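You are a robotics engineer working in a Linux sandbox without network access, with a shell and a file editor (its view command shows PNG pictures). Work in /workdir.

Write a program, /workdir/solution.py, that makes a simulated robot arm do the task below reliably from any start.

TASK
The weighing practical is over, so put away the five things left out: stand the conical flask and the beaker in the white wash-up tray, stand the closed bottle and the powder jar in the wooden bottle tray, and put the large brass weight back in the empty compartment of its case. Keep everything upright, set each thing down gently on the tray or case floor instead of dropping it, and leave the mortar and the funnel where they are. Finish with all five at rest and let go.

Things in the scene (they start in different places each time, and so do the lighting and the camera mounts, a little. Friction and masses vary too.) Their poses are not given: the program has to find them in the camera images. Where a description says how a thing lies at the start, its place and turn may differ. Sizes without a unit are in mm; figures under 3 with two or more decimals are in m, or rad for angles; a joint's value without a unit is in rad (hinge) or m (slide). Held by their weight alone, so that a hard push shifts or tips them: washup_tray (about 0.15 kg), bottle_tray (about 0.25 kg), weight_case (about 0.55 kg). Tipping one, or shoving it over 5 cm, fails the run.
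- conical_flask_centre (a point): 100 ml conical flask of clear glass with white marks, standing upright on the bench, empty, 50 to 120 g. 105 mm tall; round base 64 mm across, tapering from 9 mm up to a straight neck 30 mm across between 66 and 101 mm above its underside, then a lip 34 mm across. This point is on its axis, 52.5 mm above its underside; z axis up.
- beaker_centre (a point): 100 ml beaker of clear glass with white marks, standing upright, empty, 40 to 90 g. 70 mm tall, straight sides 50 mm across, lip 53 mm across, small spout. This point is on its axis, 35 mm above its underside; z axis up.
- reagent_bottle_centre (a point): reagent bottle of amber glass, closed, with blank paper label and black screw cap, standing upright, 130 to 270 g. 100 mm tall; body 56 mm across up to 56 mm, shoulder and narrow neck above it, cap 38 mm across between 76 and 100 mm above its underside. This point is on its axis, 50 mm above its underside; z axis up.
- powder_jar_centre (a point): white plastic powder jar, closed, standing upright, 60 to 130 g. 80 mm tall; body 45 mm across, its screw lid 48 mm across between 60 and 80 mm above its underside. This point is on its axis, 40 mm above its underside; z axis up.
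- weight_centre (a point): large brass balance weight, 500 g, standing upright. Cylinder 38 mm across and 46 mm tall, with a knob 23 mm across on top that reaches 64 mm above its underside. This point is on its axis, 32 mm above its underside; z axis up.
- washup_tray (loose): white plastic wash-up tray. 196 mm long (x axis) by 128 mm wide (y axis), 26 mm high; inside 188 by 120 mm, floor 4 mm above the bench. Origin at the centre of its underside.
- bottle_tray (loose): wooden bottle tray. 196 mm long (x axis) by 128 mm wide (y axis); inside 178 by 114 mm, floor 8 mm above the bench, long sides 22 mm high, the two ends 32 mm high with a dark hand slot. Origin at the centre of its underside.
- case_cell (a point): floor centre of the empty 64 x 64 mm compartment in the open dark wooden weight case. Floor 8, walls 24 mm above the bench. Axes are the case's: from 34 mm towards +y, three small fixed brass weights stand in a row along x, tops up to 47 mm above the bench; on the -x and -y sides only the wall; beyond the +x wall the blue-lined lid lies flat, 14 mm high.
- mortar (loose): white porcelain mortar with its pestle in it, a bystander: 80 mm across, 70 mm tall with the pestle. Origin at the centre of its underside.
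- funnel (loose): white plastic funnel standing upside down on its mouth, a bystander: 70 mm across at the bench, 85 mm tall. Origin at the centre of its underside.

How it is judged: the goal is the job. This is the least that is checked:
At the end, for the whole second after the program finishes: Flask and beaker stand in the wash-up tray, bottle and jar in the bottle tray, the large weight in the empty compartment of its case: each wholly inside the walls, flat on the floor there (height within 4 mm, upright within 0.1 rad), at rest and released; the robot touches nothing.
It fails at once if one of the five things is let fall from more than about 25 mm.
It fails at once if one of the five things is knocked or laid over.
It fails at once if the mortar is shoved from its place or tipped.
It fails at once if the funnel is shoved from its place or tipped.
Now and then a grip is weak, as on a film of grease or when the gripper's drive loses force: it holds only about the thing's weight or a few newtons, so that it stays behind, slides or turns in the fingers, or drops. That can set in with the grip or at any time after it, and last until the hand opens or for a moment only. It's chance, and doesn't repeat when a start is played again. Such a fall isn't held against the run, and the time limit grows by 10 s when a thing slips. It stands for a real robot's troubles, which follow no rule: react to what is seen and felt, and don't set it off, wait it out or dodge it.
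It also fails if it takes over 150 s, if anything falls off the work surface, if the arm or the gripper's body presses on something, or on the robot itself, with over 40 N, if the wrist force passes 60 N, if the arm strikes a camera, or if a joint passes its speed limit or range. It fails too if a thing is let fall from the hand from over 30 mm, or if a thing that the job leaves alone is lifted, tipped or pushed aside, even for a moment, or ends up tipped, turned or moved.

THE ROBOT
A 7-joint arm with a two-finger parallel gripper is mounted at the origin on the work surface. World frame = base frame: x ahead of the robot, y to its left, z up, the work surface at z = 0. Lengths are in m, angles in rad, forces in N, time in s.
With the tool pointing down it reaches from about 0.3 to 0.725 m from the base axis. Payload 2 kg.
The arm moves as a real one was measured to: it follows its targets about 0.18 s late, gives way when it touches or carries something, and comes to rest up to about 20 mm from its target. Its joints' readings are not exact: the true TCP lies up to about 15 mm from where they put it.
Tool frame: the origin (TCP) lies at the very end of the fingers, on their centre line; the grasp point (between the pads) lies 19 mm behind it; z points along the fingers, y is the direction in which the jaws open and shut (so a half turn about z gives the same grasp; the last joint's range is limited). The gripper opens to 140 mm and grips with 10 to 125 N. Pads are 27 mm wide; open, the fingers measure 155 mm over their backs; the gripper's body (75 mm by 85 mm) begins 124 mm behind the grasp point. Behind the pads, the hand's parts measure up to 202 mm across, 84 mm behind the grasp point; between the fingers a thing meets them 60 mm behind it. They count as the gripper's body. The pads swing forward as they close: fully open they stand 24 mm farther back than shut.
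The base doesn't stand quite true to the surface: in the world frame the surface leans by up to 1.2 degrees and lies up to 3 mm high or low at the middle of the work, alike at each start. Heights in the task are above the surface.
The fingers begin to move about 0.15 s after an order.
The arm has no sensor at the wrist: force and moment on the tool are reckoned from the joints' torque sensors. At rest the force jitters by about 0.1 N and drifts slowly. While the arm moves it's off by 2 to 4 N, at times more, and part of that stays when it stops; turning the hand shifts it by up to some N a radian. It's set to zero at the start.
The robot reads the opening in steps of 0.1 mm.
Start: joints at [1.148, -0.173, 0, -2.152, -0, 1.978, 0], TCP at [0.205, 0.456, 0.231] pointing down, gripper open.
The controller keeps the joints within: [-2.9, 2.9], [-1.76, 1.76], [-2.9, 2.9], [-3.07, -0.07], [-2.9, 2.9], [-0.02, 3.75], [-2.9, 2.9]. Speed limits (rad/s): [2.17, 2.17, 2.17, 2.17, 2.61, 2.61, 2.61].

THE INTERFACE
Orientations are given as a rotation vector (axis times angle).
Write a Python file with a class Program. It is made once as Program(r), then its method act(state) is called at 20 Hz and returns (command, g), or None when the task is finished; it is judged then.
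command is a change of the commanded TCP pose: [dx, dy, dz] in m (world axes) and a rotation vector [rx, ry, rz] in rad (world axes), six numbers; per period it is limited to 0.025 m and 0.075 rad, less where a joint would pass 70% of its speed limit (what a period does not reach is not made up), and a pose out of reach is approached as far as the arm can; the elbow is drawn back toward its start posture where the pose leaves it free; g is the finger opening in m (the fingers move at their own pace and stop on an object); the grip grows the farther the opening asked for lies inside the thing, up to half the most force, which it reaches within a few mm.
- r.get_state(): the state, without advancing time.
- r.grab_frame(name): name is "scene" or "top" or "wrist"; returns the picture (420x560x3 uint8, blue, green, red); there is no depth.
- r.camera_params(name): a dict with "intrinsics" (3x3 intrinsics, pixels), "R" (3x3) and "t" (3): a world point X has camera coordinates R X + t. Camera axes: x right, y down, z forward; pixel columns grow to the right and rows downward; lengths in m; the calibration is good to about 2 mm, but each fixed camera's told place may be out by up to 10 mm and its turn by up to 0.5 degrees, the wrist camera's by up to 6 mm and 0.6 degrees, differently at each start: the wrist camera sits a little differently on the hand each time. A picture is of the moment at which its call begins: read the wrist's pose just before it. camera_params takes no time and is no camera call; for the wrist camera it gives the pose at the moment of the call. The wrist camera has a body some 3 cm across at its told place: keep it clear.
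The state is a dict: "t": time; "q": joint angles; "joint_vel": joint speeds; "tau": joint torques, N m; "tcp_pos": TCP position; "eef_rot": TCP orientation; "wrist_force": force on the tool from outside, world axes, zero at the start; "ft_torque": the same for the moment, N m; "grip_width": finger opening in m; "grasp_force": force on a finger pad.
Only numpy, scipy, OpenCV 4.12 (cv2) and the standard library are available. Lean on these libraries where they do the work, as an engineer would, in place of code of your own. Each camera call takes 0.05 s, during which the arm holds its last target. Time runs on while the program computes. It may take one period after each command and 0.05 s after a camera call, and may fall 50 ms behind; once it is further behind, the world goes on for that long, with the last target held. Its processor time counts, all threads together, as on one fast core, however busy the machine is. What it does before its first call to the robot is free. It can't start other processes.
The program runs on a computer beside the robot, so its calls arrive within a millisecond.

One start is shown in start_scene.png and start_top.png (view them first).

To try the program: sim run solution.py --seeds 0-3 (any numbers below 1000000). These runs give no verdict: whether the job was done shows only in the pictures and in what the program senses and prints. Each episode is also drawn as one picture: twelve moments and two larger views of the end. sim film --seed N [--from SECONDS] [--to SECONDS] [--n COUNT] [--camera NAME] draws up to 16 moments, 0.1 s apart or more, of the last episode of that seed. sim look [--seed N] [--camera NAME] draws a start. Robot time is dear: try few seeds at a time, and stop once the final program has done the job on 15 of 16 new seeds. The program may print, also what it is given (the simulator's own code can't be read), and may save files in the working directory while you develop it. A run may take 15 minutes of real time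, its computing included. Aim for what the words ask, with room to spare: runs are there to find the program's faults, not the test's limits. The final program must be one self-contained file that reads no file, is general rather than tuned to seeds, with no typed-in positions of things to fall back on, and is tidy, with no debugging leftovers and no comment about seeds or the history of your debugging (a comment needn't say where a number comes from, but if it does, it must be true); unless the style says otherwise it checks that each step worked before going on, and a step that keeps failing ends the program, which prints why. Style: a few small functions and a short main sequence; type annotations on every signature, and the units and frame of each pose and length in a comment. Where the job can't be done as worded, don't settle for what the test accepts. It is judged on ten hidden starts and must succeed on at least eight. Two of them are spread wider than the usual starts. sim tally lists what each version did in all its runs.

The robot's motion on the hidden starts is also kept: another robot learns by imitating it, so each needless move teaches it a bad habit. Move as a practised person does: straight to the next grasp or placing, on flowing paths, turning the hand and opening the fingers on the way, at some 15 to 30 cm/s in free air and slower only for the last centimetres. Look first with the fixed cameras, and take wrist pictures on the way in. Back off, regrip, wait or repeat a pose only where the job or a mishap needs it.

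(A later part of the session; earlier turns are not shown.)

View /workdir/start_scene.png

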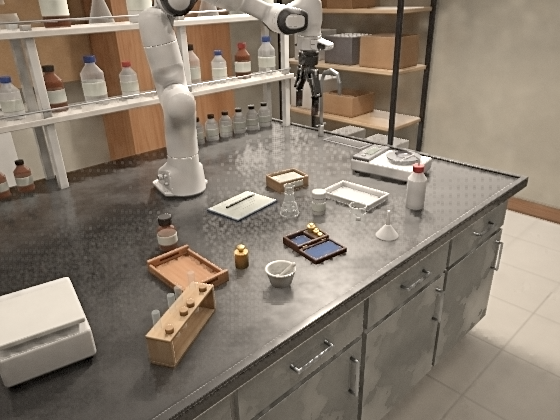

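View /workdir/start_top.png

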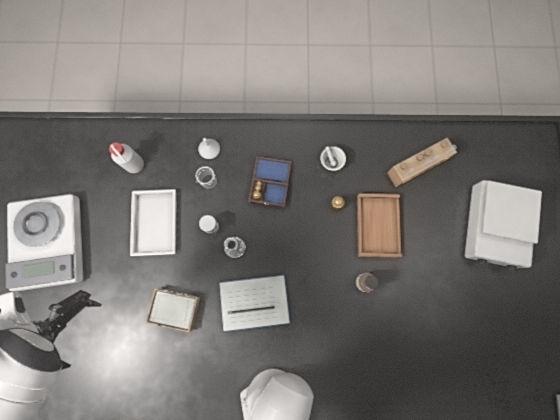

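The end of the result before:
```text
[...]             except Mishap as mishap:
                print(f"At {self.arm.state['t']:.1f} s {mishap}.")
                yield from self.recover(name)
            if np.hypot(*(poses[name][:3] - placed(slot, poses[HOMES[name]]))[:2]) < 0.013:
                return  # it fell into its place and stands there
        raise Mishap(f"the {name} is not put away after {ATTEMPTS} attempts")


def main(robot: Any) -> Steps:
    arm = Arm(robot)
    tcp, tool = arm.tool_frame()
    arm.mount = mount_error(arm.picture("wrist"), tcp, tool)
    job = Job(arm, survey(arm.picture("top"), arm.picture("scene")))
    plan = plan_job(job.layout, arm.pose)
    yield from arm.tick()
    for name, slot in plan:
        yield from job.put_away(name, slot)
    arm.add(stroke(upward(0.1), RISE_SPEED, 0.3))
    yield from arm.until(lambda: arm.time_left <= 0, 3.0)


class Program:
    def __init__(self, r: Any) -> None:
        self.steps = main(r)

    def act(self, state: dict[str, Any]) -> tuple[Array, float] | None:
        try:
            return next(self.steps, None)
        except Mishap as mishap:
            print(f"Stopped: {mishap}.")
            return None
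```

```bash
cd /workdir && cat part1.py
```

```bash
cd /workdir && sed -n 1,330p part2.py
```

```bash
cd /workdir && sed -n 331,800p part2.py; cat dbg_tail.py go.sh inj_tail.py
```

```text
"""Put the five things of a weighing practical away in their trays and case.

Units: m, rad, s and N, except in the shape tables, which are in mm.
A pose is [x, y, z, yaw]: of a thing's underside centre, or of the TCP pointing down. Frames:
  map   the world as the top camera sees it; the layout is kept and paths are planned in it
  arm   the world as the joint readings give it; the wrist camera measures in it
  tool  origin at the TCP, z along the fingers, y along the jaws' travel
"""
from collections.abc import Callable, Generator
from contextlib import suppress
from dataclasses import dataclass, field
from functools import cache
from itertools import combinations, permutations, product
from typing import Any

import cv2
import numpy as np
from scipy.optimize import linear_sum_assignment
from scipy.spatial.distance import cdist
from scipy.spatial.transform import Rotation

Array = np.ndarray
MM = 1e-3
cv2.setNumThreads(1)


# ---------------------------------------------------------------- shapes (mm, own frame)

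@dataclass(frozen=True)
class Round:
    """An upright solid of revolution."""
    parts: tuple                # stacked cones (lower radius, lower z, upper radius, upper z)
    rings: tuple = ()           # glass only: bright circles (radius, z)
    colour: str = ""
    patches: tuple = ()         # circles that show this colour (radius, z)
    grip_width: float = 0.0     # diameter between the pads
    grip_height: float = 0.0    # fingertips above the underside

    @property
    def radius(self) -> float:  # m
        return max(max(p[0], p[2]) for p in self.parts) * MM

    @property
    def height(self) -> float:  # m
        return self.parts[-1][3] * MM


@dataclass(frozen=True)
class Box:
    """An open container."""
    walls: tuple                # rectangles (x0, x1, y0, y1, top z along x, top z along y, foot z, side):
                                # side is +1 for outer faces, -1 for inner; foot z is None where it shows badly
    colour: str                 # of the walls
    floor: float                # above the bench
    half_length: float          # of the free floor, along x
    lining: tuple = ()          # blue rectangles (x0, x1, y0, y1)
    posts: tuple = ()           # what stands in it for good (x, y, radius, top z)


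ROUNDS = {
    "flask": Round(((32, 0, 32, 9), (32, 9, 15, 66), (15, 66, 17, 105)),
                   rings=((16.5, 104), (16.5, 104), (15, 79), (23.3, 36), (27.5, 22), (31.3, 2)), grip_width=34, grip_height=70),
    "beaker": Round(((25, 0, 26.5, 70),), rings=((26.4, 70), (26.4, 70), (25.2, 47)), grip_width=53, grip_height=36),
    "bottle": Round(((28, 6, 28, 50), (18.5, 76, 18.5, 100)), colour="amber", patches=((24, 60),), grip_width=38, grip_height=73),
    "jar": Round(((22.5, 0, 22.5, 60), (24, 60, 24, 80)), colour="white", patches=((18, 80), (7, 80)),
                 grip_width=48, grip_height=45),
    "weight": Round(((19, 0, 18.6, 46), (11.5, 56, 11.5, 61)), colour="brass", patches=((15, 46), (5, 64)),
                    grip_width=38, grip_height=25),
    "mortar": Round(((26, 0, 40, 42), (8, 42, 8, 70)), colour="white", patches=((36, 42),)),
    "funnel": Round(((35, 0, 5, 45), (4, 45, 4, 85)), colour="white", patches=((28, 10), (14, 30))),
}
BOXES = {
    "washup_tray": Box(((-102.7, 102.7, -68.7, 68.7, 26, 26, None, 1),), "white", floor=4, half_length=94),
    "bottle_tray": Box(((-98, 98, -64, 64, 22, 32, None, 1),), "wood", floor=8, half_length=89),
    "case": Box(((-38.4, 38.4, -38.4, 78.4, 24, 24, None, 1), (-32, 32, -32, 72, 24, 24, 8, -1),
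                 (40, 117, -38.4, 78.4, 14, 14, None, 1), (46, 110, -32, 72, 14, 14, 5, -1)), "wood", floor=8,
                half_length=32, lining=((-32, 32, -32, 32), (46, 110, -32, 72)),
                posts=((-17, 52, 18, 47), (6, 52, 18, 47), (22, 52, 18, 47))),
}
HOMES = {"flask": "washup_tray", "beaker": "washup_tray", "bottle": "bottle_tray", "jar": "bottle_tray", "weight": "case"}


@dataclass
class Edges:
    """Points along the edges of a shape that one camera sees (m)."""
    points: Array       # n x 3
    tangents: Array     # n x 3
    bright: Array       # n, True on a thin bright line, False on a step of colour


def turn(yaw: float) -> Array:
    c, s = np.cos(yaw), np.sin(yaw)
    return np.array([[c, -s, 0], [s, c, 0], [0, 0, 1.0]])


def placed(points: Array, pose: Array) -> Array:
    """Points of a thing's own frame in the frame of its pose."""
    return points @ turn(pose[3]).T + pose[:3]


def circle(radius: float, z: float, count: int) -> Array:
    angle = np.arange(count) * 2 * np.pi / count
    return np.column_stack([radius * np.cos(angle), radius * np.sin(angle), np.full(count, z)])


def line(a: tuple, b: tuple, spacing: float) -> tuple[Array, Array]:
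    """Evenly spread points between a and b, and the direction at each."""
    step = np.subtract(b, a, dtype=float)
    count = max(1, round(np.linalg.norm(step) / spacing))
    return a + np.outer((np.arange(count) + 0.5) / count, step), np.tile(step / np.linalg.norm(step), (count, 1))


def ring(radius: float, z: float) -> tuple[Array, Array]:
    points = circle(radius, z, max(8, round(radius * 1.3)))
    return points, points[:, [1, 0, 2]] * [-1, 1, 0] / radius


def round_edges(shape: Round, eye: Array) -> Edges:
    """Rims and flanks seen from eye (mm, own frame)."""
    pieces = [ring(*circ) for circ in shape.rings]
    bright_count = sum(len(p) for p, _ in pieces)
    for r0, z0, r1, z1 in shape.parts:
        if not shape.rings:
            pieces += [ring(r0, z0), ring(r1, z1)]
        cosine = (r0 + (r1 - r0) / (z1 - z0) * (eye[2] - z0)) / max(np.hypot(*eye[:2]), 1.0)
        if abs(cosine) < 0.9:
            for angle in np.arctan2(eye[1], eye[0]) + np.arccos(cosine) * np.array([-1, 1]):
                c, s = np.cos(angle), np.sin(angle)
                pieces.append(line((r0 * c, r0 * s, z0), (r1 * c, r1 * s, z1), 12))
    points, tangents = map(np.vstack, zip(*pieces))
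    seen = np.ones(len(points), bool)
    for r0, z0, r1, z1 in () if shape.rings else shape.parts:
        for share in (0.0, 0.1, 0.5, 1.0):
            radius, z = r0 + share * (r1 - r0), z0 + share * (z1 - z0)
            along = (z - points[:, 2:]) / (eye[2] - points[:, 2:])
            crossing = points[:, :2] + along * (eye[:2] - points[:, :2])
            seen &= (along[:, 0] < 0) | (np.hypot(*crossing.T) > radius - 0.3)
    return Edges(points[seen] * MM, tangents[seen], (np.arange(len(points)) < bright_count)[seen])


def faces(walls: tuple) -> list[tuple]:
    """Each face of the walls: its two ends (x, y), top z, foot z and the direction it looks in."""
    return [(a, b, top, foot, side * np.array(normal))
            for x0, x1, y0, y1, top_x, top_y, foot, side in walls
            for a, b, top, normal in (((x0, y0), (x1, y0), top_x, (0, -1)), ((x0, y1), (x1, y1), top_x, (0, 1)),
                                      ((x0, y0), (x0, y1), top_y, (-1, 0)), ((x1, y0), (x1, y1), top_y, (1, 0)))]


def box_edges(shape: Box, eye: Array) -> Edges:
    """Wall tops, and the feet of the faces turned toward eye (mm, own frame)."""
    pieces = [line((*a, z), (*b, z), 9) for a, b, top, foot, normal in faces(shape.walls)
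              for z in ((top, foot) if foot is not None and (eye[:2] - a) @ normal > 0 else (top,))]
    points, tangents = map(np.vstack, zip(*pieces))
    return Edges(points * MM, tangents, np.zeros(len(points), bool))


def edges_of(name: str, pose: Array, eye: Array) -> Edges:
    """Visible edges in the thing's own frame; pose and eye share a frame."""
    local_eye = (eye - pose[:3]) @ turn(pose[3]) / MM
    return round_edges(ROUNDS[name], local_eye) if name in ROUNDS else box_edges(BOXES[name], local_eye)


@cache
def colour_spots(name: str) -> tuple[str, Array, Array]:
    """A thing's colour, points to test for it (m, own frame), and +1 where it should show, -1 where not."""
    if name in ROUNDS:
        points = np.reshape([circle(*circ, 12) for circ in ROUNDS[name].patches], (-1, 3))
        return ROUNDS[name].colour, points * MM, np.ones(len(points))
    outer = tuple(wall for wall in BOXES[name].walls if wall[-1] > 0)
    spots = [(*(xy - 3 * sign * normal), z, sign) for a, b, z, _, normal in faces(outer)
             for xy in line(a, b, 12)[0] for sign in (1, -1)]
    return BOXES[name].colour, np.array(spots)[:, :3] * MM, 3 * np.array(spots)[:, 3]


# ---------------------------------------------------------------- pictures

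@dataclass
class View:
    """A picture with its camera: a point X has camera coordinates R X + t."""
    image: Array
    K: Array
    R: Array
    t: Array
    hidden: Array = field(default_factory=lambda: np.zeros((420, 560), np.uint8))

    @property
    def eye(self) -> Array:
        return -self.R.T @ self.t

    def project(self, points: Array) -> Array:
        """Pixel (column, row) of each point."""
        rays = (points @ self.R.T + self.t) @ self.K.T
        return rays[..., :2] / np.maximum(rays[..., 2:], 0.01)

    def at_height(self, pixel: Array, z: float) -> Array:
        """The point at height z that shows at this pixel."""
        ray = self.R.T @ np.linalg.solve(self.K, [*pixel, 1.0])
        return self.eye + ray * (z - self.eye[2]) / ray[2]

    def trace(self, edges: Edges, pose: Array) -> tuple[Array, Array]:
        """Pixels and unit normals of a posed thing's edges."""
        pixels = self.project(placed(edges.points, pose))
        along = self.project(placed(edges.points + MM * edges.tangents, pose)) - pixels
        return pixels, along[:, ::-1] * [1, -1] / (np.linalg.norm(along, axis=1, keepdims=True) + 1e-9)

    def around(self, pixels: Array, margin: int) -> "View":
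        """The part of the picture that holds these pixels."""
        size = np.array(self.image.shape[1::-1])
        low = np.clip(pixels.min(axis=0) - margin, 0, size - 16).astype(int)
        high = np.clip(pixels.max(axis=0) + margin, low + 16, size).astype(int)
        K = self.K - np.outer([*low, 0], [0, 0, 1])
        window = np.s_[low[1]:high[1], low[0]:high[0]]
        return View(self.image[window], K, self.R, self.t, self.hidden[window])

    def shows(self, pixels: Array) -> Array:
        """Which pixels lie inside the picture and clear of the hand."""
        return sample(1 - self.hidden, pixels[None])[0] > 0


def sample(image: Array, pixels: Array) -> Array:
    return cv2.remap(image, pixels.astype(np.float32), None, cv2.INTER_LINEAR)


def channels(image: Array) -> Array:
    """Brightness and two colour differences, lightly smoothed."""
    mix = np.array([[0.33, 0.33, 0.33], [-0.8, 0.0, 0.8], [-0.5, 1.0, -0.5]], np.float32)
    return cv2.GaussianBlur(cv2.transform(image.astype(np.float32), mix), (0, 0), 0.7)


def edge_fields(image: Array) -> tuple[Array, Array]:
    """For colour steps and for bright lines: strength (0 to 1) times exp(2i * angle of the normal)."""
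    planes = channels(image)
    gx, gy = (cv2.Sobel(planes, cv2.CV_32F, *order, scale=1 / 8) for order in ((1, 0), (0, 1)))
    step = np.einsum("ijk->ij", (gx + 1j * gy) ** 2)
    size = np.sqrt(np.abs(step)) + 1e-6
    xx, yy, xy = (cv2.Sobel(planes[..., 0], cv2.CV_32F, *order, scale=1 / 4) for order in ((2, 0), (0, 2), (1, 1)))
    bend = yy - xx - 2j * xy
    crest = np.clip(np.minimum(np.abs(bend), -(xx + yy)), 0, None)
    return step / size / (size + 6), bend / (np.abs(bend) + 1e-6) * crest / (crest + 8)


def colour_maps(image: Array) -> dict[str, Array]:
    """How well each pixel fits each named colour, 0 to 1."""
    b, g, r = cv2.split(cv2.GaussianBlur(image.astype(np.float32), (0, 0), 0.7))
    grey = (b + g + r) / 3 + 1
    red, yellow = (r - g) / grey, (g - b) / grey
    fits = {"white": np.minimum((grey - 105) / 40, (0.2 - abs(r - b) / grey) / 0.08),
            "brass": np.minimum((yellow - 0.13) / 0.07, (yellow - red + 0.03) / 0.05),
            "wood": np.minimum((red - 0.12) / 0.1, (r - g - 10) / 16),
            "amber": np.minimum((red - 0.025) / 0.03, (0.12 - yellow) / 0.04),
            "blue": ((b - r) / grey - 0.12) / 0.15}
    return {name: np.clip(fit, 0, 1) for name, fit in fits.items()}


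def shifted_mean(image: Array, pixels: Array, factors: Array, reach: int) -> Array:
    """Mean of factors * image[pixels + shift], for every shift up to reach pixels."""
    size = 2 * reach + 1
    corners = np.rint(pixels).astype(int) - reach
    inside = ((corners >= 0) & (corners + size <= image.shape[::-1])).all(axis=1)
    windows = np.lib.stride_tricks.sliding_window_view(image, (size, size))
    return np.tensordot(factors[inside].astype(image.dtype), windows[corners[inside, 1], corners[inside, 0]], 1).real / len(pixels)


class Matcher:
    """Scores a thing's shape against one picture at many places at once."""
    BORDER = 60  # pixels of padding

    def __init__(self, view: View) -> None:
        self.view = view
        clear = 1 - view.hidden
        self.steps, self.lines = (np.pad(f * clear, self.BORDER) for f in edge_fields(view.image))
        self.colours = {name: np.pad(c * clear, self.BORDER) for name, c in colour_maps(view.image).items()}

    def scores(self, name: str, pose: Array, reach: int) -> Array:
        """Match (up to about 1) for every shift of the posed thing by up to reach pixels."""
        edges = edges_of(name, pose, self.view.eye)
        pixels, normals = self.view.trace(edges, pose)
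        factors = (normals[:, 0] - 1j * normals[:, 1]) ** 2
        total = shifted_mean(self.steps, pixels + self.BORDER, factors * ~edges.bright, reach)
        if edges.bright.any():
            total += shifted_mean(self.lines, pixels + self.BORDER, factors * edges.bright, reach)
        colour, spots, signs = colour_spots(name)
        if colour:
            pixels = self.view.project(placed(spots, pose)) + self.BORDER
            total += 0.5 * shifted_mean(self.colours[colour], pixels, signs, reach) - 0.35 * (name in ROUNDS)
        return total

    def search(self, name: str, pose: Array, radius: float) -> tuple[float, Array]:
        """Best match, and its pose, within about radius of a pose."""
        middle = pose[:3] + [0, 0, ROUNDS[name].height * 0.7 if name in ROUNDS else 0.02]
        reach = int(min(radius * self.view.K[0, 0] / np.linalg.norm(middle - self.view.eye) + 1, self.BORDER - 10))
        _, best, _, spot = cv2.minMaxLoc(self.scores(name, pose, reach))
        found = self.view.at_height(self.view.project(middle) + spot - reach, middle[2])
        return best, pose + [*(found - middle), 0]


def edge_offsets(planes: Array, pixels: Array, normals: Array, bright: Array, reach: float) -> tuple[Array, Array]:
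    """Distance along each normal to the likeliest edge (pixels), and that edge's strength (0 to 1)."""
    steps = np.arange(-reach - 1.5, reach + 1.6, 0.25)
    profile = sample(planes, pixels[:, None] + steps[:, None] * normals[:, None])
    slope = np.linalg.norm(profile[:, 8:-4] - profile[:, 4:-8], axis=2)
    crest = profile[:, 6:-6, 0] - np.maximum(profile[:, :-12, 0], profile[:, 12:, 0])
    response = np.where(bright[:, None], crest, slope)
    peaks = (response[:, 1:-1] >= response[:, :-2]) & (response[:, 1:-1] > response[:, 2:])
    strength = peaks * np.clip(response[:, 1:-1] - 2, 0, None)
    strength = strength / (strength + 10)
    best = np.argmax(strength * np.exp(-0.5 * (steps[7:-7] / reach) ** 2), axis=1)
    return steps[7:-7][best], strength[np.arange(len(best)), best]


def fit_edges(view: View, edges: Edges, start: Array, prior: Array, cov: Array) -> tuple[Array, Array, float]:
    """Iterated Kalman update of a pose from one picture: pose, covariance, share of visible edges found."""
    planes, pose, prior_info = channels(view.image), start.astype(float), np.linalg.inv(cov)
    for reach in (4.0, 3.0, 2.0, 2.0, 1.5, 1.5):
        pixels, normals = view.trace(edges, pose)
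        shown = view.shows(pixels)
        offsets, strength = edge_offsets(planes, pixels, normals, edges.bright, reach)
        jacobian = np.column_stack([((view.project(placed(edges.points, pose + d)) - pixels) * normals).sum(1) / 1e-4
                                    for d in np.eye(4) * 1e-4])
        weights = shown * strength / (1 + (2 * offsets / reach) ** 2) / 1.5 ** 2
        info = prior_info + jacobian.T @ (weights[:, None] * jacobian)
        pose += np.linalg.solve(info, jacobian.T @ (weights * offsets) + prior_info @ (prior - pose))
    found = shown & (strength > 0.2) & (abs(offsets) <= 1.0)
    return pose, np.linalg.inv(info), found.sum() / max(shown.sum(), 0.4 * len(shown))


# ---------------------------------------------------------------- survey with the top camera

PLAN_CELL = 0.005                   # m per cell of the plan view
PLAN = np.moveaxis(np.mgrid[0.15:0.9:PLAN_CELL, -0.75:0.75:PLAN_CELL], 0, -1)  # map x, y of each cell
CLUTTER_HEIGHT = 0.11               # m, assumed for whatever is seen but not recognised
REACHABLE = (0.32, 0.84)             # distances from the base axis at which things are looked for


def plan_view(view: View, image: Array, z: float) -> Array:
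    """An image resampled onto the plan's cells at height z."""
    return sample(image, view.project(np.dstack([PLAN, np.full(PLAN.shape[:2], z)])))


def reachable(xy: Array) -> Array:
    distance = np.hypot(xy[..., 0], xy[..., 1])
    return (distance > REACHABLE[0]) & (distance < REACHABLE[1])


class Mishap(Exception):
    """A step did not work."""


def find_box(matcher: Matcher, name: str) -> Array:
    """A container's map pose: proposed by its colour patches, chosen and fitted by its edges."""
    view, shape = matcher.view, BOXES[name]
    patches = shape.lining or shape.walls
    plan = plan_view(view, colour_maps(view.image)["blue" if shape.lining else shape.colour], 0.015)
    cells = (np.moveaxis(np.indices((61, 61)), 0, -1) - 30) * PLAN_CELL / MM
    allowed, proposals = reachable(PLAN).astype(np.uint8), []
    for yaw in np.radians(np.arange(-90, 270 if shape.lining else 90, 5)):
        x, y = np.moveaxis(cells @ turn(yaw)[:2, :2], -1, 0)
        outside = np.min([np.maximum.reduce([x0 - x, x - x1, y0 - y, y - y1]) for x0, x1, y0, y1, *_ in patches], axis=0)
        inner, border = outside < 0, (outside > 3) & (outside < 18)
        fits = cv2.filter2D(plan, -1, inner / inner.sum() - 0.6 * border / border.sum(), borderType=cv2.BORDER_CONSTANT)
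        _, fit, _, (column, row) = cv2.minMaxLoc(fits, allowed)
        match, pose = matcher.search(name, np.array([*PLAN[row, column], 0, yaw]), 0.008)
        proposals.append((fit + match, pose))
    score, pose = max(proposals, key=lambda proposal: proposal[0])
    if score < 0.6:
        raise Mishap(f"the {name} is not in the top picture")
    cov = np.diag([0.005, 0.005, 1e-4, 0.05]) ** 2
    return fit_edges(view, edges_of(name, pose, view.eye), pose, pose, cov)[0]


def covers(name: str, pose: Array, xy: Array) -> bool:
    """Whether a point of the bench is taken by this thing or container."""
    if name in ROUNDS:
        return np.hypot(*(xy - pose[:2])) < ROUNDS[name].radius + 0.012
    x, y = (xy - pose[:2]) @ turn(pose[3])[:2, :2] / MM
    return any(x0 - 10 < x < x1 + 10 and y0 - 10 < y < y1 + 10 for x0, x1, y0, y1, *_ in BOXES[name].walls)


def propose(top: Matcher, scene: Matcher, name: str, boxes: dict[str, Array]) -> list[tuple[float, Array]]:
    """Likely (match, map pose) pairs of a round thing: found from above, weighed by the scene camera."""
    found = [top.search(name, np.array([*xy, 0, 0]), 0.036) for xy in PLAN[::14, ::14].reshape(-1, 2) if reachable(xy)]
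    free = [(match, pose) for match, pose in found if not any(covers(*box, pose[:2]) for box in boxes.items())]
    likely = sorted(free, key=lambda pair: -pair[0])[:8]
    return [(match + 0.5 * scene.search(name, pose, 0.025)[0], pose) for match, pose in likely]


def assign(proposals: dict[str, list[tuple[float, Array]]]) -> dict[str, Array]:
    """Give each round thing a site of its own, for the best total match."""
    sites: list[Array] = []
    table = np.zeros((len(proposals), sum(map(len, proposals.values()))))
    poses = {}
    ranked = sorted(((match, row, pose) for row, pairs in enumerate(proposals.values()) for match, pose in pairs),
                    key=lambda entry: -entry[0])
    for match, row, pose in ranked:
        column = next((i for i, site in enumerate(sites) if np.linalg.norm(site - pose) < 0.042), len(sites))
        if column == len(sites):
            sites.append(pose)
        if match > table[row, column]:
            table[row, column], poses[row, column] = match, pose
    chosen = zip(proposals, *linear_sum_assignment(table, maximize=True))
    return {name: poses[row, column] for name, row, column in chosen if table[row, column] > 0.2}


def find_clutter(view: View, poses: dict[str, Array]) -> Array:
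    """Upright cylinders (map x, y, radius, top z) along the sharp outlines that no known thing explains."""
    outlines = cv2.Canny(cv2.GaussianBlur(view.image, (0, 0), 0.8), 90, 170, L2gradient=True)
    for name, pose in poses.items():
        hull = cv2.convexHull(np.rint(view.trace(edges_of(name, pose, view.eye), pose)[0]).astype(np.int32))
        cv2.fillConvexPoly(outlines, hull, 0)
        cv2.polylines(outlines, [hull], True, 0, 11)
    xy = PLAN[::2, ::2][plan_view(view, cv2.dilate(outlines, np.ones((3, 3))), 0.02)[::2, ::2] > 127]
    return np.column_stack([xy, np.tile([0.003, CLUTTER_HEIGHT], (len(xy), 1))])


def cylinders(name: str, pose: Array) -> Array:
    """A thing or container as upright cylinders (x, y, radius, top z) in the frame of its pose."""
    if name in ROUNDS:
        rows = [(0, 0, r0 + share * (r1 - r0), z0 + min(share + 0.5, 1) * (z1 - z0))
                for r0, z0, r1, z1 in ROUNDS[name].parts for share in (0, 0.5, 1)]
    else:
        rows = [*BOXES[name].posts, *((x, y, 1, top) for a, b, top, *_ in faces(BOXES[name].walls) for x, y in line(a, b, 14)[0])]
    rows = np.array(rows) * MM
    x, y, top = placed(rows[:, [0, 1, 3]], pose).T
    return np.column_stack([x, y, rows[:, 2], top])


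@dataclass
class Layout:
    """What stands where, in the map frame."""
    poses: dict[str, Array]
    clutter: Array

    def obstacles(self, but: str = "") -> Array:
        return np.vstack([self.clutter, *(cylinders(*thing) for thing in self.poses.items() if thing[0] != but)])


def survey(top_view: View, scene_view: View) -> Layout:
    """Find the containers, the round things and the clutter."""
    top, scene = Matcher(top_view), Matcher(scene_view)
    boxes = {name: find_box(top, name) for name in BOXES}
    poses = boxes | assign({name: propose(top, scene, name, boxes) for name in ROUNDS})
    if missing := HOMES.keys() - poses.keys():
        raise Mishap(f"not found in the top picture: {', '.join(missing)}")
    return Layout(poses, find_clutter(top_view, poses))
```

```text


# ---------------------------------------------------------------- the hand

DOWN = np.diag([1.0, -1.0, -1.0])   # tool axes in a pose's own axes


def swing(opening: float) -> float:
    """How far the fingertips stand behind the TCP at this opening (m): they swing on links."""
    return 0.1 * (1 - np.sqrt(1 - (opening * 5 - 0.05) ** 2))


def hand_parts(opening: float) -> list[Array]:
    """Pads and links as convex sets of points in the hand pose's own frame (m; z up from the TCP)."""
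    w, tip = opening / 2 / MM, swing(opening) / MM
    pad = [(14, w, tip), (14, w + 8, tip), (14, w, tip + 30), (14, w + 9, tip + 30), (14, w, tip + 66), (14, w + 14, tip + 55)]
    links = [(16, w + 2, tip + 66), (14, w + 18, tip + 58), (14, w + 32, tip + 78), (14, w / 2 + 50, 125), (19, 5, 150), (14, 66, 160)]
    parts = [[(sx * x, sy * y, z) for x, y, z in part for sx in (-1, 1)] for part in (pad, links) for sy in (-1, 1)]
    return [np.array(part) * MM for part in parts]


def load_part(name: str, offset: Array) -> Array:
    """Points around a held thing whose underside is at offset from the TCP (m, hand's own frame)."""
    circles = {circ for part in ROUNDS[name].parts for circ in (part[:2], part[2:])}
    return np.vstack([circle(*circ, 10) for circ in circles]) * MM + offset


def mount_error(view: View, tcp: Array, tool: Array) -> Array:
    """Where the wide open pads appear, less where they are: a pose in the tool frame."""
    tip, lines = -swing(0.14) / MM, []
    for y in (-70, 70):
        back = y + np.sign(y) * 7
        lines += [line((-13.5, y, tip), (13.5, y, tip), 1.5), line((13.5, y, tip), (13.5, y, tip - 16), 2),
                  line((-13.5, back, tip), (-13.5, back, tip - 40), 2), line((-13.5, y, tip), (-13.5, back, tip), 1.5)]
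    points, tangents = map(np.vstack, zip(*lines))
    edges = Edges(points * MM, tangents, np.zeros(len(points), bool))
    view = View(view.image, view.K, view.R @ tool, view.R @ tcp + view.t)
    cov = np.diag([0.004, 0.004, 0.004, 0.008]) ** 2
    starts = [np.array([x, y, 0, 0]) for x, y in product((-0.005, -0.002, 0.002, 0.005), repeat=2)]
    fits = [fit_edges(view, edges, start, np.zeros(4), cov) for start in starts]
    error, _, found = min(fits, key=lambda fit: np.linalg.det(fit[1]))
    return error if found > 0.4 else np.zeros(4)


# ---------------------------------------------------------------- the arm

PERIOD = 0.05
LAG = np.array([0.02, 0.09, 0.2, 0.27, 0.24, 0.13, 0.04, 0.01])  # share of the last commands in the pose, oldest first
JOINT_LEAD = np.array([0, 0.06, 0, 0.06, 0, 0.05, 0])                # s by which each joint lags more than that
JOINT_FRICTION = np.array([1, 1, 4, 4, 16, 16, 13]) * 1e-3           # rad by which friction holds each back
LINKS = ((0, 0.333, 0), (0, 0, -90), (0, 0.316, 90), (0.0825, 0, 90),  # each joint's offsets along x and z (m)
         (-0.0825, 0.384, -90), (0, 0, 90), (0.088, 0, 90))            # and twist about x (degrees)
TRIM_GAIN = 0.26
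TRIM_LIMIT = np.array([0.05, 0.05, 0.05, 0.2, 0.1, 0.1])
INERTIA = 0.004                                                      # s^2
TRAVEL_SPEED, RISE_SPEED, LAND_SPEED, TOUCH_SPEED = 0.26, 0.18, 0.12, 0.022  # m/s
TURN_SPEED = 1.1                                                            # rad/s

Steps = Generator[tuple[Array, float], None, Any]  # yields one (command, opening) per period


@dataclass
class Stroke:
    """A smooth change of pose: speeds up over ramp seconds, cruises, slows down. Strokes add up."""
    change: Array
    duration: float
    ramp: float
    start: float = 0.0

    @property
    def end(self) -> float:
        return self.start + self.duration

    def progress(self, t: Array) -> Array:
        """Share of the change made by time t."""
        def run_up(time: Array) -> Array:
            early = np.clip(time, 0, self.ramp)
            return early / 2 - self.ramp / (2 * np.pi) * np.sin(np.pi * early / self.ramp) + np.maximum(time - self.ramp, 0)
        cruise = self.duration - self.ramp
        return (run_up(t - self.start) - run_up(t - self.start - cruise)) / cruise

    def time_to(self, share: Array) -> Array:
        """Seconds from the start until a share of the change is made."""
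        times = np.linspace(0, self.duration, 40)
        return np.interp(share, self.progress(self.start + times), times)


def stroke(change: Array, speed: float, ramp: float) -> Stroke:
    cruise = max(np.linalg.norm(change[:3]) / speed, abs(change[3]) / TURN_SPEED, ramp)
    return Stroke(np.array(change, float), cruise + ramp, ramp)


def upward(height: float) -> Array:
    return np.array([0, 0, height, 0.0])


def orientation(pose: Array) -> Rotation:
    """Tool orientation of [x, y, z, yaw, lean about x, lean about y]."""
    return Rotation.from_rotvec([*pose[4:], 0]) * Rotation.from_matrix(turn(pose[3]) @ DOWN)


def head_start(q: Array, tcp: Array, velocity: Array) -> Array:
    """What to add to the commanded [x, y, z, yaw, lean, lean] against the joints' friction and unequal lag."""
    axes, origin, columns = np.eye(3), np.zeros(3), []
    for (along_x, along_z, twist), angle in zip(LINKS, q):
        axes = axes @ Rotation.from_euler("x", twist, degrees=True).as_matrix()
        origin = origin + axes @ [along_x, 0, along_z]
        axes = axes @ turn(angle)
        columns.append([*np.cross(axes[:, 2], tcp - origin), *axes[[2, 0, 1], 2]])
    jacobian = np.transpose(columns)
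    speeds = np.linalg.pinv(jacobian) @ [*velocity, 0, 0]
    return jacobian @ (JOINT_FRICTION * np.tanh(speeds / 0.02) + JOINT_LEAD * speeds)


class Arm:
    """Follows a sum of strokes (arm frame), trimming away what friction and load leave of the error."""

    def __init__(self, robot: Any) -> None:
        self.robot = robot
        self.state = robot.get_state()
        self.opening = self.state["grip_width"]
        self.now = 0.0  # the strokes' clock: one period per command, so it stands still during pictures
        self.strokes: list[Stroke] = []
        self.sent = [(self.state["t"] - 1, self.measured)]  # (time, commanded pose less its head start)
        self.base, self.commanded = self.pose, self.measured
        self.trim = np.zeros(6)
        self.mount = np.zeros(4)

    @property
    def measured(self) -> Array:
        """[x, y, z, yaw, lean about x, lean about y] of the tool."""
        axes, q = Rotation.from_rotvec(self.state["eef_rot"]).as_matrix(), self.state["q"]
        rough = q[0] + q[2] - q[6]
        yaw = rough + (np.arctan2(axes[1, 0], axes[0, 0]) - rough + np.pi) % (2 * np.pi) - np.pi
        return np.array([*self.state["tcp_pos"], yaw, axes[1, 2], -axes[0, 2]])

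    @property
    def pose(self) -> Array:
        return self.measured[:4]

    @property
    def goal(self) -> Array:
        """The pose at which the strokes end."""
        return self.base + sum(s.change for s in self.strokes)

    @property
    def time_left(self) -> float:
        return max((s.end - self.now for s in self.strokes), default=0.0)

    def add(self, move: Stroke, delay: float = 0.0) -> None:
        move.start = self.now + max(delay, 0.0)
        self.strokes.append(move)

    def wanted(self, t: float) -> Array:
        return self.base + sum(s.change * s.progress(t) for s in self.strokes)

    def halt(self, pose: Array) -> None:
        """Drop all strokes and stay at a pose."""
        self.base, self.strokes = pose, []

    def tick(self) -> Steps:
        """Send one period's command."""
        self.state = self.robot.get_state()
        times = [time for time, _ in self.sent]
        past = np.searchsorted(times, self.state["t"] + PERIOD * (np.arange(-len(LAG), 0) + 0.5)) - 1
        expected = LAG @ np.array([self.sent[i][1] for i in past])
        self.trim = np.clip(self.trim + TRIM_GAIN * (expected - self.measured - self.trim), -TRIM_LIMIT, TRIM_LIMIT)
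        self.base = self.base + sum(s.change for s in self.strokes if s.end <= self.now)
        self.strokes = [s for s in self.strokes if s.end > self.now]
        before, wanted, after = (self.wanted(self.now + k * PERIOD) for k in range(3))
        self.now, last = self.now + PERIOD, self.commanded
        lead = head_start(self.state["q"], self.state["tcp_pos"], (after - wanted) / PERIOD)
        lead[:3] += INERTIA * (after - 2 * wanted + before)[:3] / PERIOD ** 2
        step = np.array([*wanted, 0, 0]) + self.trim + lead - last
        step[:3] /= max(1, np.linalg.norm(step[:3]) / 0.024)
        step[3:] /= max(1, np.linalg.norm(step[3:]) / 0.072)
        self.commanded = last + step
        self.sent = self.sent[-20:] + [(self.state["t"], self.commanded - lead)]
        yield np.array([*step[:3], *(orientation(self.commanded) * orientation(last).inv()).as_rotvec()]), self.opening
        self.state = self.robot.get_state()

    def until(self, done: Callable[[], bool], timeout: float, *chores: Callable[[], None]) -> Steps:
        """Go on until done() holds, with the chores done every period; returns whether it held in time."""
        deadline = self.now + timeout
        while not done():
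            if self.now > deadline:
                return False
            for chore in chores:
                chore()
            yield from self.tick()
        return True

    def picture(self, camera: str) -> View:
        params = self.robot.camera_params(camera)
        return View(self.robot.grab_frame(camera), params["intrinsics"], params["R"], params["t"])

    def tool_frame(self) -> tuple[Array, Array]:
        """The TCP and the tool's axes at this moment (arm frame)."""
        self.state = self.robot.get_state()
        return self.state["tcp_pos"], Rotation.from_rotvec(self.state["eef_rot"]).as_matrix()

    def wrist_view(self, load: Array | None = None, shoot: bool = True) -> View:
        """The wrist camera's view (arm frame) with its mount corrected and the hand and its load masked."""
        tcp, tool = self.tool_frame()
        params = self.robot.camera_params("wrist")
        image = self.robot.grab_frame("wrist") if shoot else np.zeros((420, 560, 3), np.uint8)
        R = params["R"] @ tool @ turn(self.mount[3]) @ tool.T
        view = View(image, params["intrinsics"], R, params["R"] @ (tcp + tool @ self.mount[:3]) + params["t"] - R @ tcp)
        for part in hand_parts(self.state["grip_width"]) + ([] if load is None else [load]):
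            hull = cv2.convexHull(np.rint(view.project(part @ DOWN @ tool.T + tcp)).astype(np.int32))
            cv2.fillConvexPoly(view.hidden, hull, 1)
            cv2.polylines(view.hidden, [hull], True, 1, 7)
        return view


# ---------------------------------------------------------------- planning (map frame)

SIDE_MARGIN, TOP_MARGIN = 0.02, 0.025   # m kept from obstacles in passing
JAW_MARGIN, RELEASE_MARGIN = 0.014, 0.011  # m between each open pad and the thing
COMFORTABLE_REACH = 0.71                # m from the base axis
WRIST_RANGE = 2.1                       # rad of yaw either side of pointing away from the base


def spans(points: Array, obstacles: Array) -> tuple[Array, Array]:
    """Sideways and upward gap of each point to each nearby cylinder."""
    near = obstacles[np.hypot(*(obstacles[:, :2] - points[:, :2].mean(axis=0)).T) < 0.17]
    return cdist(points[:, :2], near[:, :2]) - near[:, 2], points[:, 2:] - near[:, 3]


def crowding(hand: Array, pose: Array, obstacles: Array) -> float:
    """0 with room to spare around the hand, 1 when it touches."""
    side, above = spans(placed(hand, pose), obstacles)
    gap = np.where(above > 0, np.hypot(np.maximum(side, 0), above), side).min(initial=1.0)
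    return max(0.0, 1 - gap / 0.035) ** 2


def yaw_costs(hand: Array, position: Array, layout: Layout, but: str) -> tuple[Array, Array]:
    """The yaws within the wrist's range at a position, and how awkward each is (in rad of turning)."""
    twists = np.arange(-WRIST_RANGE, WRIST_RANGE + 0.01, 0.15)
    yaws, known = np.arctan2(position[1], position[0]) + twists, layout.obstacles(but)[len(layout.clutter):]
    return yaws, 0.1 * twists ** 2 + [12 * crowding(hand, np.array([*position, yaw]), known)
                                      + 2 * crowding(hand, np.array([*position, yaw]), layout.clutter) for yaw in yaws]


def plan_travel(hand: Array, start: Array, hover: Array, obstacles: Array) -> list[Stroke]:
    """Rise, cross and sink from start to hover or above, overlapped as far as the obstacles allow."""
    length = np.hypot(*(hover - start)[:2])
    edge = min(0.004 / max(length, 1e-6), 0.5)
    shares = np.linspace(edge, 1 - edge, int(length / 0.015) + 3)
    needed = np.zeros(len(shares))
    for i, share in enumerate(shares):
        side, above = spans(placed(hand, (start + share * (hover - start)) * [1, 1, 0, 1]), obstacles)
        needed[i] = TOP_MARGIN - above[side < SIDE_MARGIN].min(initial=hand[:, 2].min())
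    top, end = max(start[2], hover[2], needed.max()), max(hover[2], needed[-1])
    rise, sink = stroke(upward(top - start[2]), RISE_SPEED, 0.35), stroke(upward(end - top), RISE_SPEED, 0.4)
    cross = stroke((hover - start) * [1, 1, 0, 1], TRAVEL_SPEED, 0.6)
    passing = cross.time_to(shares)
    cross.start = max(0.0, np.max(rise.time_to((needed - start[2]) / (top - start[2] + 1e-6)) - passing))
    clear = np.where(needed > end, cross.start + passing - sink.time_to((top - needed) / (top - end + 1e-6)), 0)
    sink.start = max(clear.max(), cross.end - sink.duration - 0.2)
    return [rise, cross, sink]


def tray_slots(tray: str, pose: Array, near: str, far: str) -> dict[str, Array]:
    """Places along a tray for its two things (tray's own frame); drawn inward when the tray is far out."""
    half, outward = BOXES[tray].half_length * MM, np.sign(pose[:2] @ turn(pose[3])[:2, 0])
    spare = half - ROUNDS[near].radius - ROUNDS[far].radius
    first, second = ROUNDS[near].radius + spare / 2 - half, half - ROUNDS[far].radius - spare / 2
    excess = np.hypot(*placed(np.array([outward * second, 0, 0]), pose)[:2]) - COMFORTABLE_REACH
    first, second = first - np.clip(excess, 0, 0.004), second - np.clip(excess, 0, 0.017)
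    return {name: np.array([outward * x, 0, BOXES[tray].floor * MM]) for name, x in ((near, first), (far, second))}


def plan_job(layout: Layout, start: Array) -> list[tuple[str, Array]]:
    """The order of the things and each one's place in its container's frame, for the shortest way."""
    poses, plans = layout.poses, []
    for glass, closed in product(permutations(("flask", "beaker")), permutations(("bottle", "jar"))):
        slots = (tray_slots("washup_tray", poses["washup_tray"], *glass) | tray_slots("bottle_tray", poses["bottle_tray"], *closed)
                 | {"weight": np.array([0, 0, BOXES["case"].floor * MM])})
        stops = {name: (poses[name][:2], placed(slot, poses[HOMES[name]])[:2]) for name, slot in slots.items()}
        for order in permutations(slots):
            way = np.linalg.norm(np.diff([start[:2], *(xy for name in order for xy in stops[name])], axis=0), axis=1).sum()
            hemmed_in = sum(ROUNDS[b].height > ROUNDS[a].height and np.hypot(*(poses[a] - poses[b])[:2]) < 0.1
                            for a, b in combinations(order, 2))
            plans.append((way + 0.15 * hemmed_in, [(name, slots[name]) for name in order]))
    return min(plans, key=lambda plan: plan[0])[1]


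# ---------------------------------------------------------------- the job

FIRM_GRIP = 45.0    # N on a pad
ATTEMPTS = 5
LOOKOUT_HEIGHT = 0.19  # m


@dataclass
class Track:
    """A thing's pose in the arm frame, refined by wrist pictures."""
    name: str
    pose: Array
    cov: Array = field(default_factory=lambda: np.diag([0.012, 0.012, 0.007, 0.03]) ** 2)
    agreeing: int = 1           # how many estimates in a row agree, the first guess included

    def pixels(self, view: View) -> Array:
        return view.trace(edges_of(self.name, self.pose, view.eye), self.pose)[0]

    def in_sight(self, view: View) -> bool:
        away = view.eye - self.pose[:3]
        return np.hypot(*away[:2]) < 0.7 * away[2] and view.shows(self.pixels(view)).mean() > (0.55 if self.name in ROUNDS else 0.35)

    def update(self, view: View) -> bool:
        """Take in one picture; returns whether the thing was found in it."""
        view = view.around(self.pixels(view), 45)
        matcher, radius = Matcher(view), 0.035 if self.agreeing < 3 else 0.012
        ray = np.append((view.eye - self.pose[:3]) / (view.eye[2] - self.pose[2]), 0)
        step, twists = np.sqrt(self.cov[2, 2]) + 0.002, (0, -0.03, 0.03) if self.name in BOXES else (0,)
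        tries = [(matcher.search(self.name, self.pose + step * rise * ray + [0, 0, 0, twist], radius), 0.03 * abs(rise))
                 for rise, twist in product((0, -1, 1), twists)]
        (match, start), _ = max(tries, key=lambda tried: tried[0][0] - tried[1])
        agrees = np.linalg.norm((start - self.pose - (start[2] - self.pose[2]) * ray)[:2]) < 0.006
        cov = self.cov + np.diag([0.001, 0.001, 0.0012, 0.004]) ** 2 + np.diag([0.01, 0.01, 0.005, 0.02]) ** 2 * (not agrees)
        pose, cov, found = fit_edges(view, edges_of(self.name, start, view.eye), start, self.pose, cov)
        if found < 0.35 or match < 0.1:
            return False
        self.pose, self.cov, self.agreeing = pose, cov, self.agreeing + 1 if agrees else 1
        return True


def grasp_pose(track: Track, yaw: float) -> Array:
    """The hand's pose (arm frame) for gripping a tracked thing."""
```

```text
    shape = ROUNDS[track.name]
    return np.array([*track.pose[:2], track.pose[2] + shape.grip_height * MM - swing(shape.grip_width * MM), yaw])


@dataclass
class Pilot:
    """Takes wrist pictures of a tracked thing on the way in and bends the path by what they show."""
    arm: Arm
    track: Track
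    aim: Callable[[], Array]    # the hand's final pose (arm frame) for the track's present pose
    last_look: float            # height above that pose (m) at which looking ends
    load: Array | None = None   # points of the held thing (hand's own frame)
    next_look: float = 0.0

    def steer(self) -> None:
        arm, before = self.arm, self.aim()
        due = arm.now >= self.next_look and arm.pose[2] > before[2] + self.last_look
        if due and self.track.in_sight(arm.wrist_view(self.load, shoot=False)):
            if self.track.update(arm.wrist_view(self.load)):
                arm.add(stroke(self.aim() - before, 0.1, 0.2))
            self.next_look = arm.now + (0.09 if self.track.agreeing < 2 else 0.19)

    def approach(self, arrival: float, *chores: Callable[[], None]) -> Steps:
        """Fly on until the thing is found and the time has come to go down."""
        arm, self.next_look = self.arm, arrival - 0.8
        if not (yield from arm.until(lambda: arm.now >= arrival and self.track.agreeing >= 2,
                                     arm.time_left + 1.5, self.steer, *chores)):
            raise Mishap(f"the wrist camera does not find the {self.track.name}")


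@dataclass
class Grip:
    """A thing in the hand."""
    name: str
    width: float        # the opening on gripping
    offset: Array       # its underside from the TCP (m, hand's own frame)
    origin: Array       # the pose it was grasped in (arm frame)

    def holds(self, arm: Arm) -> bool:
        return arm.state["grip_width"] > self.width - 0.005


class Job:
    """Picks and places, with the arm frame's offset from the map learnt along the way."""

    def __init__(self, arm: Arm, layout: Layout) -> None:
        self.arm, self.layout = arm, layout
        self.fixes: list[tuple[Array, Array]] = []  # (x, y; arm frame less map frame there)
        self.grip: Grip | None = None

    def offset(self, near: Array) -> Array:
        """Arm frame less map frame at a place or at each of several, from the closest things measured in both."""
        places, offsets = map(np.array, zip(*self.fixes or [(np.zeros(2), np.zeros(4))]))
        weights = 1 / (np.linalg.norm(near[..., None, :2] - places, axis=-1) + 0.02) ** 2
        return weights @ offsets / weights.sum(axis=-1, keepdims=True)

    def track(self, name: str) -> Track:
        pose = self.layout.poses[name]
        doubt = 0.003 + 0.012 * min((np.hypot(*(xy - pose[:2])) for xy, _ in self.fixes), default=0.6)
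        return Track(name, pose + self.offset(pose), np.diag([0.005 + doubt, 0.005 + doubt, doubt, 0.03]) ** 2)

    def learn(self, track: Track) -> None:
        pose = self.layout.poses[track.name]
        pose[3] = track.pose[3]
        self.fixes.append((pose[:2], track.pose - pose))

    def travel(self, hand: Array, hover: Array) -> tuple[float, float]:
        """Set off for a pose (arm frame); returns the times at which the crossing and the landing may begin."""
        obstacles = self.layout.obstacles(but=self.grip.name if self.grip else "")
        obstacles[:, [0, 1, 3]] += self.offset(obstacles)[:, :3]
        rise, cross, sink = plan_travel(hand, self.arm.goal, hover, obstacles)
        for move in (rise, cross, sink):
            self.arm.add(move, move.start)
        return cross.start, max(rise.end - 0.1, cross.end - 0.45, sink.end - sink.ramp)

    def choose_yaws(self, name: str, slot: Array) -> tuple[float, float]:
        """Yaws for the grasp and for the placing: room for the hand first, little turning second."""
        shape, poses = ROUNDS[name], self.layout.poses
        lift = [0, 0, shape.grip_height * MM]
        (picks, pick_costs), (places, place_costs) = (
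            yaw_costs(np.vstack(hand_parts(shape.grip_width * MM + 2 * margin)), spot + lift, self.layout, name)
            for spot, margin in ((poses[name][:3], JAW_MARGIN), (placed(slot, poses[HOMES[name]]), RELEASE_MARGIN)))
        costs = (pick_costs + 0.5 * abs(picks - self.arm.goal[3]))[:, None] + place_costs + 0.5 * abs(picks[:, None] - places)
        i, j = np.unravel_index(np.argmin(costs), costs.shape)
        return picks[i], places[j]

    def reach(self, track: Track, yaw: float) -> Steps:
        """Fly to a thing and come down around it."""
        arm, shape = self.arm, ROUNDS[track.name]
        opening, overlap = shape.grip_width * MM + 2 * JAW_MARGIN, shape.height - shape.grip_height * MM

        def shape_hand() -> None:
            if arm.now > crossing + 0.3:
                arm.opening = opening

        pilot = Pilot(arm, track, lambda: grasp_pose(track, yaw), last_look=overlap + 0.015)
        crossing, arrival = self.travel(np.vstack(hand_parts(opening) + hand_parts(arm.opening)), pilot.aim() + upward(overlap + 0.04))
        yield from pilot.approach(arrival, shape_hand)
        arm.opening = opening
        arm.add(stroke(pilot.aim() - arm.goal, LAND_SPEED, 0.4))
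        if not (yield from arm.until(lambda: self.around(track, 0.0045), arm.time_left + 1.5, pilot.steer, self.watch_force())):
            raise Mishap(f"the hand does not get down to the {track.name}")

    def around(self, track: Track, tolerance: float) -> bool:
        """Whether the fingers stand around a thing, ready to close."""
        error = self.arm.pose - grasp_pose(track, 0.0)
        return np.hypot(*error[:2]) < tolerance and error[2] < 0.006

    def pick(self, name: str, yaw: float) -> Steps:
        """Grip a thing from above; if the fingers are still around it, without backing off."""
        arm, track, width = self.arm, self.track(name), ROUNDS[name].grip_width * MM
        if not (self.around(track, 0.012) and track.update(arm.wrist_view()) and self.around(track, 0.007)):
            yield from self.reach(track, yaw)
        self.learn(track)
        arm.opening = width - 0.014
        firm = yield from arm.until(lambda: arm.state["grasp_force"] > FIRM_GRIP, 0.6)
        if abs(arm.state["grip_width"] - width) > 0.008:
            raise Mishap(f"the fingers did not close on the {name}")
        self.grip = Grip(name, arm.state["grip_width"], (track.pose - arm.pose)[:3] @ turn(arm.pose[3]) * [1, 0, 1], arm.pose)
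        if not firm:
            raise Mishap(f"the grip on the {name} is weak")

    def watch_force(self) -> Callable[[], None]:
        """A chore that stops the empty hand when it runs into something from above."""
        free = self.arm.state["wrist_force"][2]

        def check() -> None:
            if self.arm.state["wrist_force"][2] > free + 12:
                self.arm.halt(self.arm.pose)
                raise Mishap("the hand ran into something")
        return check

    def watch_grip(self) -> None:
        if not self.grip.holds(self.arm):
            raise Mishap(f"the {self.grip.name} slipped from the fingers")

    def watch_lift(self) -> None:
        """While the thing is still over its old place, a grip that fades is better taken anew."""
        near = np.hypot(*(self.arm.pose - self.grip.origin)[:2]) < 0.015
        if near and self.arm.state["grasp_force"] < FIRM_GRIP:
            raise Mishap(f"the grip on the {self.grip.name} went weak")

    def place(self, slot: Array, yaw: float) -> Steps:
        """Carry the held thing to its slot (container's frame), set it down and let go."""
        arm, grip = self.arm, self.grip
        track, load = self.track(HOMES[grip.name]), load_part(grip.name, grip.offset)
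        expected = track.pose[2]

        def seat() -> Array:
            return np.array([*(placed(slot, track.pose) - turn(yaw) @ grip.offset), yaw])

        _, arrival = self.travel(np.vstack([*hand_parts(grip.width), load]), seat() + upward(0.06))
        pilot = Pilot(arm, track, seat, last_look=0.045, load=load)
        yield from pilot.approach(arrival, self.watch_grip, self.watch_lift)
        try:
            yield from self.set_down(seat, 0.009 + 0.6 * abs(track.pose[2] - expected), pilot.steer)
        finally:
            self.learn(track)
        self.layout.poses[grip.name] = np.array([*(placed(grip.offset, arm.pose) - self.offset(arm.pose)[:3])[:2], slot[2], 0])

    def set_down(self, seat: Callable[[], Array], doubt: float, *chores: Callable[[], None]) -> Steps:
        """Lower the held thing until the floor pushes back, slowly within doubt (m) of seat(), and let go."""
        arm, grip, forces = self.arm, self.grip, []

        def landed() -> bool:
            forces.append(arm.state["wrist_force"][2])
            height = arm.pose[2] - seat()[2]
            pushed = len(forces) > 3 and forces[-1] - np.median(forces[-10:-2]) > (3 if height < doubt + 0.002 else 7)
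            return pushed or height < -doubt

        quick = max(0.0, (arm.goal - seat())[2] - doubt)
        arm.add(landing := stroke(upward(-quick), LAND_SPEED, 0.4))
        arm.add(stroke(seat() - upward(doubt + 0.004) - arm.goal, TOUCH_SPEED, 0.2), landing.duration - 0.3 if quick else 0)
        if not (yield from arm.until(landed, arm.time_left + 1.0, self.watch_grip, *chores)):
            raise Mishap(f"the {grip.name} does not get down")
        arm.halt(arm.pose)
        yield from self.let_go(grip.name)

    def let_go(self, name: str) -> Steps:
        arm, width = self.arm, ROUNDS[name].grip_width * MM
        self.grip, arm.opening = None, width + 2 * RELEASE_MARGIN
        if not (yield from arm.until(lambda: arm.state["grip_width"] > width + RELEASE_MARGIN / 2, 1.5)):
            raise Mishap("the fingers do not open")

    def put_back(self) -> Steps:
        """Stand the held thing where it was taken from."""
        arm, grip = self.arm, self.grip
        if np.linalg.norm((arm.pose - grip.origin)[:3]) < 0.008:
            arm.halt(grip.origin)
            settled = arm.now + 0.4
            yield from arm.until(lambda: arm.now > settled and arm.pose[2] < grip.origin[2] + 0.003, 1.0, self.watch_grip)
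            return (yield from self.let_go(grip.name))
        if np.hypot(*(arm.pose - grip.origin)[:2]) < 0.02:
            arm.halt(np.array([*grip.origin[:2], *arm.goal[2:]]))
        else:
            self.travel(np.vstack([*hand_parts(grip.width), load_part(grip.name, grip.offset)]), grip.origin + upward(0.04))
        yield from arm.until(lambda: arm.time_left < 0.25, 10, self.watch_grip)
        yield from self.set_down(lambda: grip.origin, 0.005)

    def find_again(self, name: str, near: Array) -> Steps:
        """Open, go up over the place where a thing was lost (arm frame), and look for it there."""
        arm, offset, poses = self.arm, self.offset(near), self.layout.poses
        arm.halt(np.array([*arm.goal[:2], max(arm.goal[2], arm.pose[2]), arm.goal[3]]))
        yield from self.let_go(name)
        arm.add(rise := stroke(upward(max(LOOKOUT_HEIGHT - arm.goal[2], 0)), RISE_SPEED, 0.35))
        arm.add(stroke((near - arm.goal) * [1, 1, 0, 0], TRAVEL_SPEED, 0.4), rise.duration - 0.4)
        yield from arm.until(lambda: arm.time_left <= 0, 5)
        matcher, found = Matcher(arm.wrist_view()), []
        for xy in (near - offset)[:2] + list(product(np.arange(-0.16, 0.17, 0.04), repeat=2)):
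            floor = max((BOXES[box].floor * MM for box in BOXES if covers(box, poses[box], xy)), default=0.0)
            match, pose = matcher.search(name, np.array([*xy, floor, 0]) + offset, 0.025)
            if ROUNDS[name].rings and covers("washup_tray", poses["washup_tray"], (pose - offset)[:2]):
                match += 0.1  # glass is faint on white
            if not any(covers(other, poses[other], (pose - offset)[:2]) for other in poses.keys() & ROUNDS.keys() - {name}):
                found.append((match, pose - offset))
        match, poses[name] = max(found, key=lambda pair: pair[0])
        if match < 0.2:
            raise Mishap(f"the {name} is not to be seen standing near where it was lost")

    def recover(self, name: str) -> Steps:
        """After a mishap: stop, leave the thing standing and know where it is."""
        arm = self.arm
        arm.halt(arm.wanted(arm.now))
        if self.grip and self.grip.holds(arm):
            with suppress(Mishap):
                return (yield from self.put_back())
            arm.halt(arm.wanted(arm.now))
        yield from self.find_again(name, arm.pose if self.grip else self.track(name).pose)

    def put_away(self, name: str, slot: Array) -> Steps:
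        """Bring one thing to its slot (container's frame), trying again after mishaps."""
        poses = self.layout.poses
        for _ in range(ATTEMPTS):
            try:
                pick_yaw, place_yaw = self.choose_yaws(name, slot)
                yield from self.pick(name, pick_yaw)
                return (yield from self.place(slot, place_yaw))
            except Mishap as mishap:
                print(f"At {self.arm.state['t']:.1f} s {mishap}.")
                yield from self.recover(name)
            if np.hypot(*(poses[name][:3] - placed(slot, poses[HOMES[name]]))[:2]) < 0.013:
                return  # it fell into its place and stands there
        raise Mishap(f"the {name} is not put away after {ATTEMPTS} attempts")


def main(robot: Any) -> Steps:
    arm = Arm(robot)
    tcp, tool = arm.tool_frame()
    arm.mount = mount_error(arm.picture("wrist"), tcp, tool)
    job = Job(arm, survey(arm.picture("top"), arm.picture("scene")))
    plan = plan_job(job.layout, arm.pose)
    yield from arm.tick()
    for name, slot in plan:
        yield from job.put_away(name, slot)
    arm.add(stroke(upward(0.1), RISE_SPEED, 0.3))
    yield from arm.until(lambda: arm.time_left <= 0, 3.0)


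class Program:
    def __init__(self, r: Any) -> None:
        self.steps = main(r)

    def act(self, state: dict[str, Any]) -> tuple[Array, float] | None:
        try:
            return next(self.steps, None)
        except Mishap as mishap:
            print(f"Stopped: {mishap}.")
            return None

import pickle as _pk, time as _tm
np.set_printoptions(precision=1,suppress=True,linewidth=200)
_L={'st':[],'fr':[],'ev':[],'pics':[]}
_up=Track.update
def _update(s,view):
    p=s.pose.copy();c=s.cov.copy();t0=_tm.process_time();ok=_up(s,view)
    _L['fr'].append((_A[0].state['t'],s.name,view.image,view.K,view.R,view.t,view.hidden,p,s.pose.copy(),ok,s.agreeing,_tm.process_time()-t0,_A[0].pose,c));return ok
Track.update=_update
_A=[];_ai=Arm.__init__
def _init(s,r): _ai(s,r);_A.append(s)
Arm.__init__=_init
_pic=Arm.picture
def _p2(s,c):
    v=_pic(s,c);_L['pics'].append((s.state['t'],c,v.image,v.K,v.R,v.t));return v
Arm.picture=_p2
def _wrap(n):
    f=getattr(Job,n)
    def g(s,*a,**k):
        _L['ev'].append((s.arm.state['t'],n,'in',[x for x in a if isinstance(x,(str,float))]))
        try: r=yield from f(s,*a,**k)
        except Mishap as m:
            _L['ev'].append((s.arm.state['t'],n,'mishap',str(m)));raise
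        _L['ev'].append((s.arm.state['t'],n,'out',r));_L['layout']=s.layout.poses
        if n=='pick': print('%.2f'%s.arm.state['t'],a[0],'yaw %.2f'%a[1],'held',s.grip.offset*1e3,'w %.1f'%(s.arm.state['grip_width']*1e3),'off',s.fixes[-1][1][:3]*1e3,'err',(s.arm.pose-s.arm.goal)*1e3)
        if n=='set_down': _L['ev'].append((s.arm.state['t'],'dz',s.arm.goal-a[0]()));print('%.2f'%s.arm.state['t'],'     touch',(s.arm.goal-a[0]())*1e3,'yaw %.2f'%s.arm.pose[3],'minforce %.0f'%min(x[0]['grasp_force'] for x in _L['st'][-40:-6]))
        if n=='find_again': print('%.2f'%s.arm.state['t'],'found',s.layout.poses[a[0]]*1e3,a[1]*1e3)
        return r
    setattr(Job,n,g)
for _n in ('pick','place','set_down','find_again','put_back'): _wrap(_n)
_act=Program.act
def _a2(s,st):
    try: o=_act(s,st)
    except Exception:
        import traceback;print(traceback.format_exc());o=None
    a=_A[0];_L['st'].append((st,a.sent[-1][1],a.trim.copy(),a.opening,a.measured,a.goal,a.state['t']))
    if o is None:
        a.picture('top');a.picture('scene');print('mount',a.mount*1e3)
        _pk.dump(_L,open('/workdir/data/run_%d.pkl'%_tm.time_ns(),'wb'))
    return o
Program.act=_a2

_wv=Arm.wrist_view
def _wv2(s,load=None,shoot=True):
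    v=_wv(s,load,shoot)
    if shoot: _L.setdefault('wv',[]).append((s.state['t'],v.image,v.K,v.R,v.t,v.hidden,s.state))
    return v
Arm.wrist_view=_wv2
#!/bin/bash
# usage: go.sh first last
cd /workdir; [ -f part1.py ] && cat part1.py part2.py > solution.py; cat solution.py dbg_tail.py > dbg.py
for s in $(seq $1 ${2:-$1}); do sim run dbg.py --seeds $s | grep -v '^1 run'; mv data/run_*.pkl data/r$s.pkl; done

_I={'on':False,'done':set(),'job':None}
_PLAN={'jar':'lift','beaker':'lift','flask':'land','weight':'lift','bottle':'land'}
_ji=Job.__init__
def _j(s,*a): _ji(s,*a);_I['job']=s
Job.__init__=_j
class _R:
    def __init__(s,r): s.r=r;s.grab_frame=r.grab_frame;s.camera_params=r.camera_params
    def get_state(s):
        st=dict(s.r.get_state())
        if _I['on']:
            g=_I['g'];st['grasp_force']=60.;st['grip_width']=g.width-(.01 if _I['on']=='land' or st['tcp_pos'][2]>g.origin[2]+.038 else 0)
        return st
_pi=Program.__init__
Program.__init__=lambda s,r:_pi(s,_R(r))
_a3=Program.act
def _a4(s,st):
    o=_a3(s,st);j=_I['job']
    if o is None or j is None: return o
    g=j.grip
    if g is None: _I['on']=False
    elif g.name not in _I['done']:
        far=np.hypot(*(j.arm.pose-g.origin)[:2])>.08
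        if (_PLAN[g.name]=='lift') or (far and j.arm.pose[2]<g.origin[2]+.024): _I['on']=_PLAN[g.name];_I['g']=g;_I['done'].add(g.name)
    return (o[0],ROUNDS[g.name].grip_width*MM+.012) if _I['on'] else o
Program.act=_a4
```

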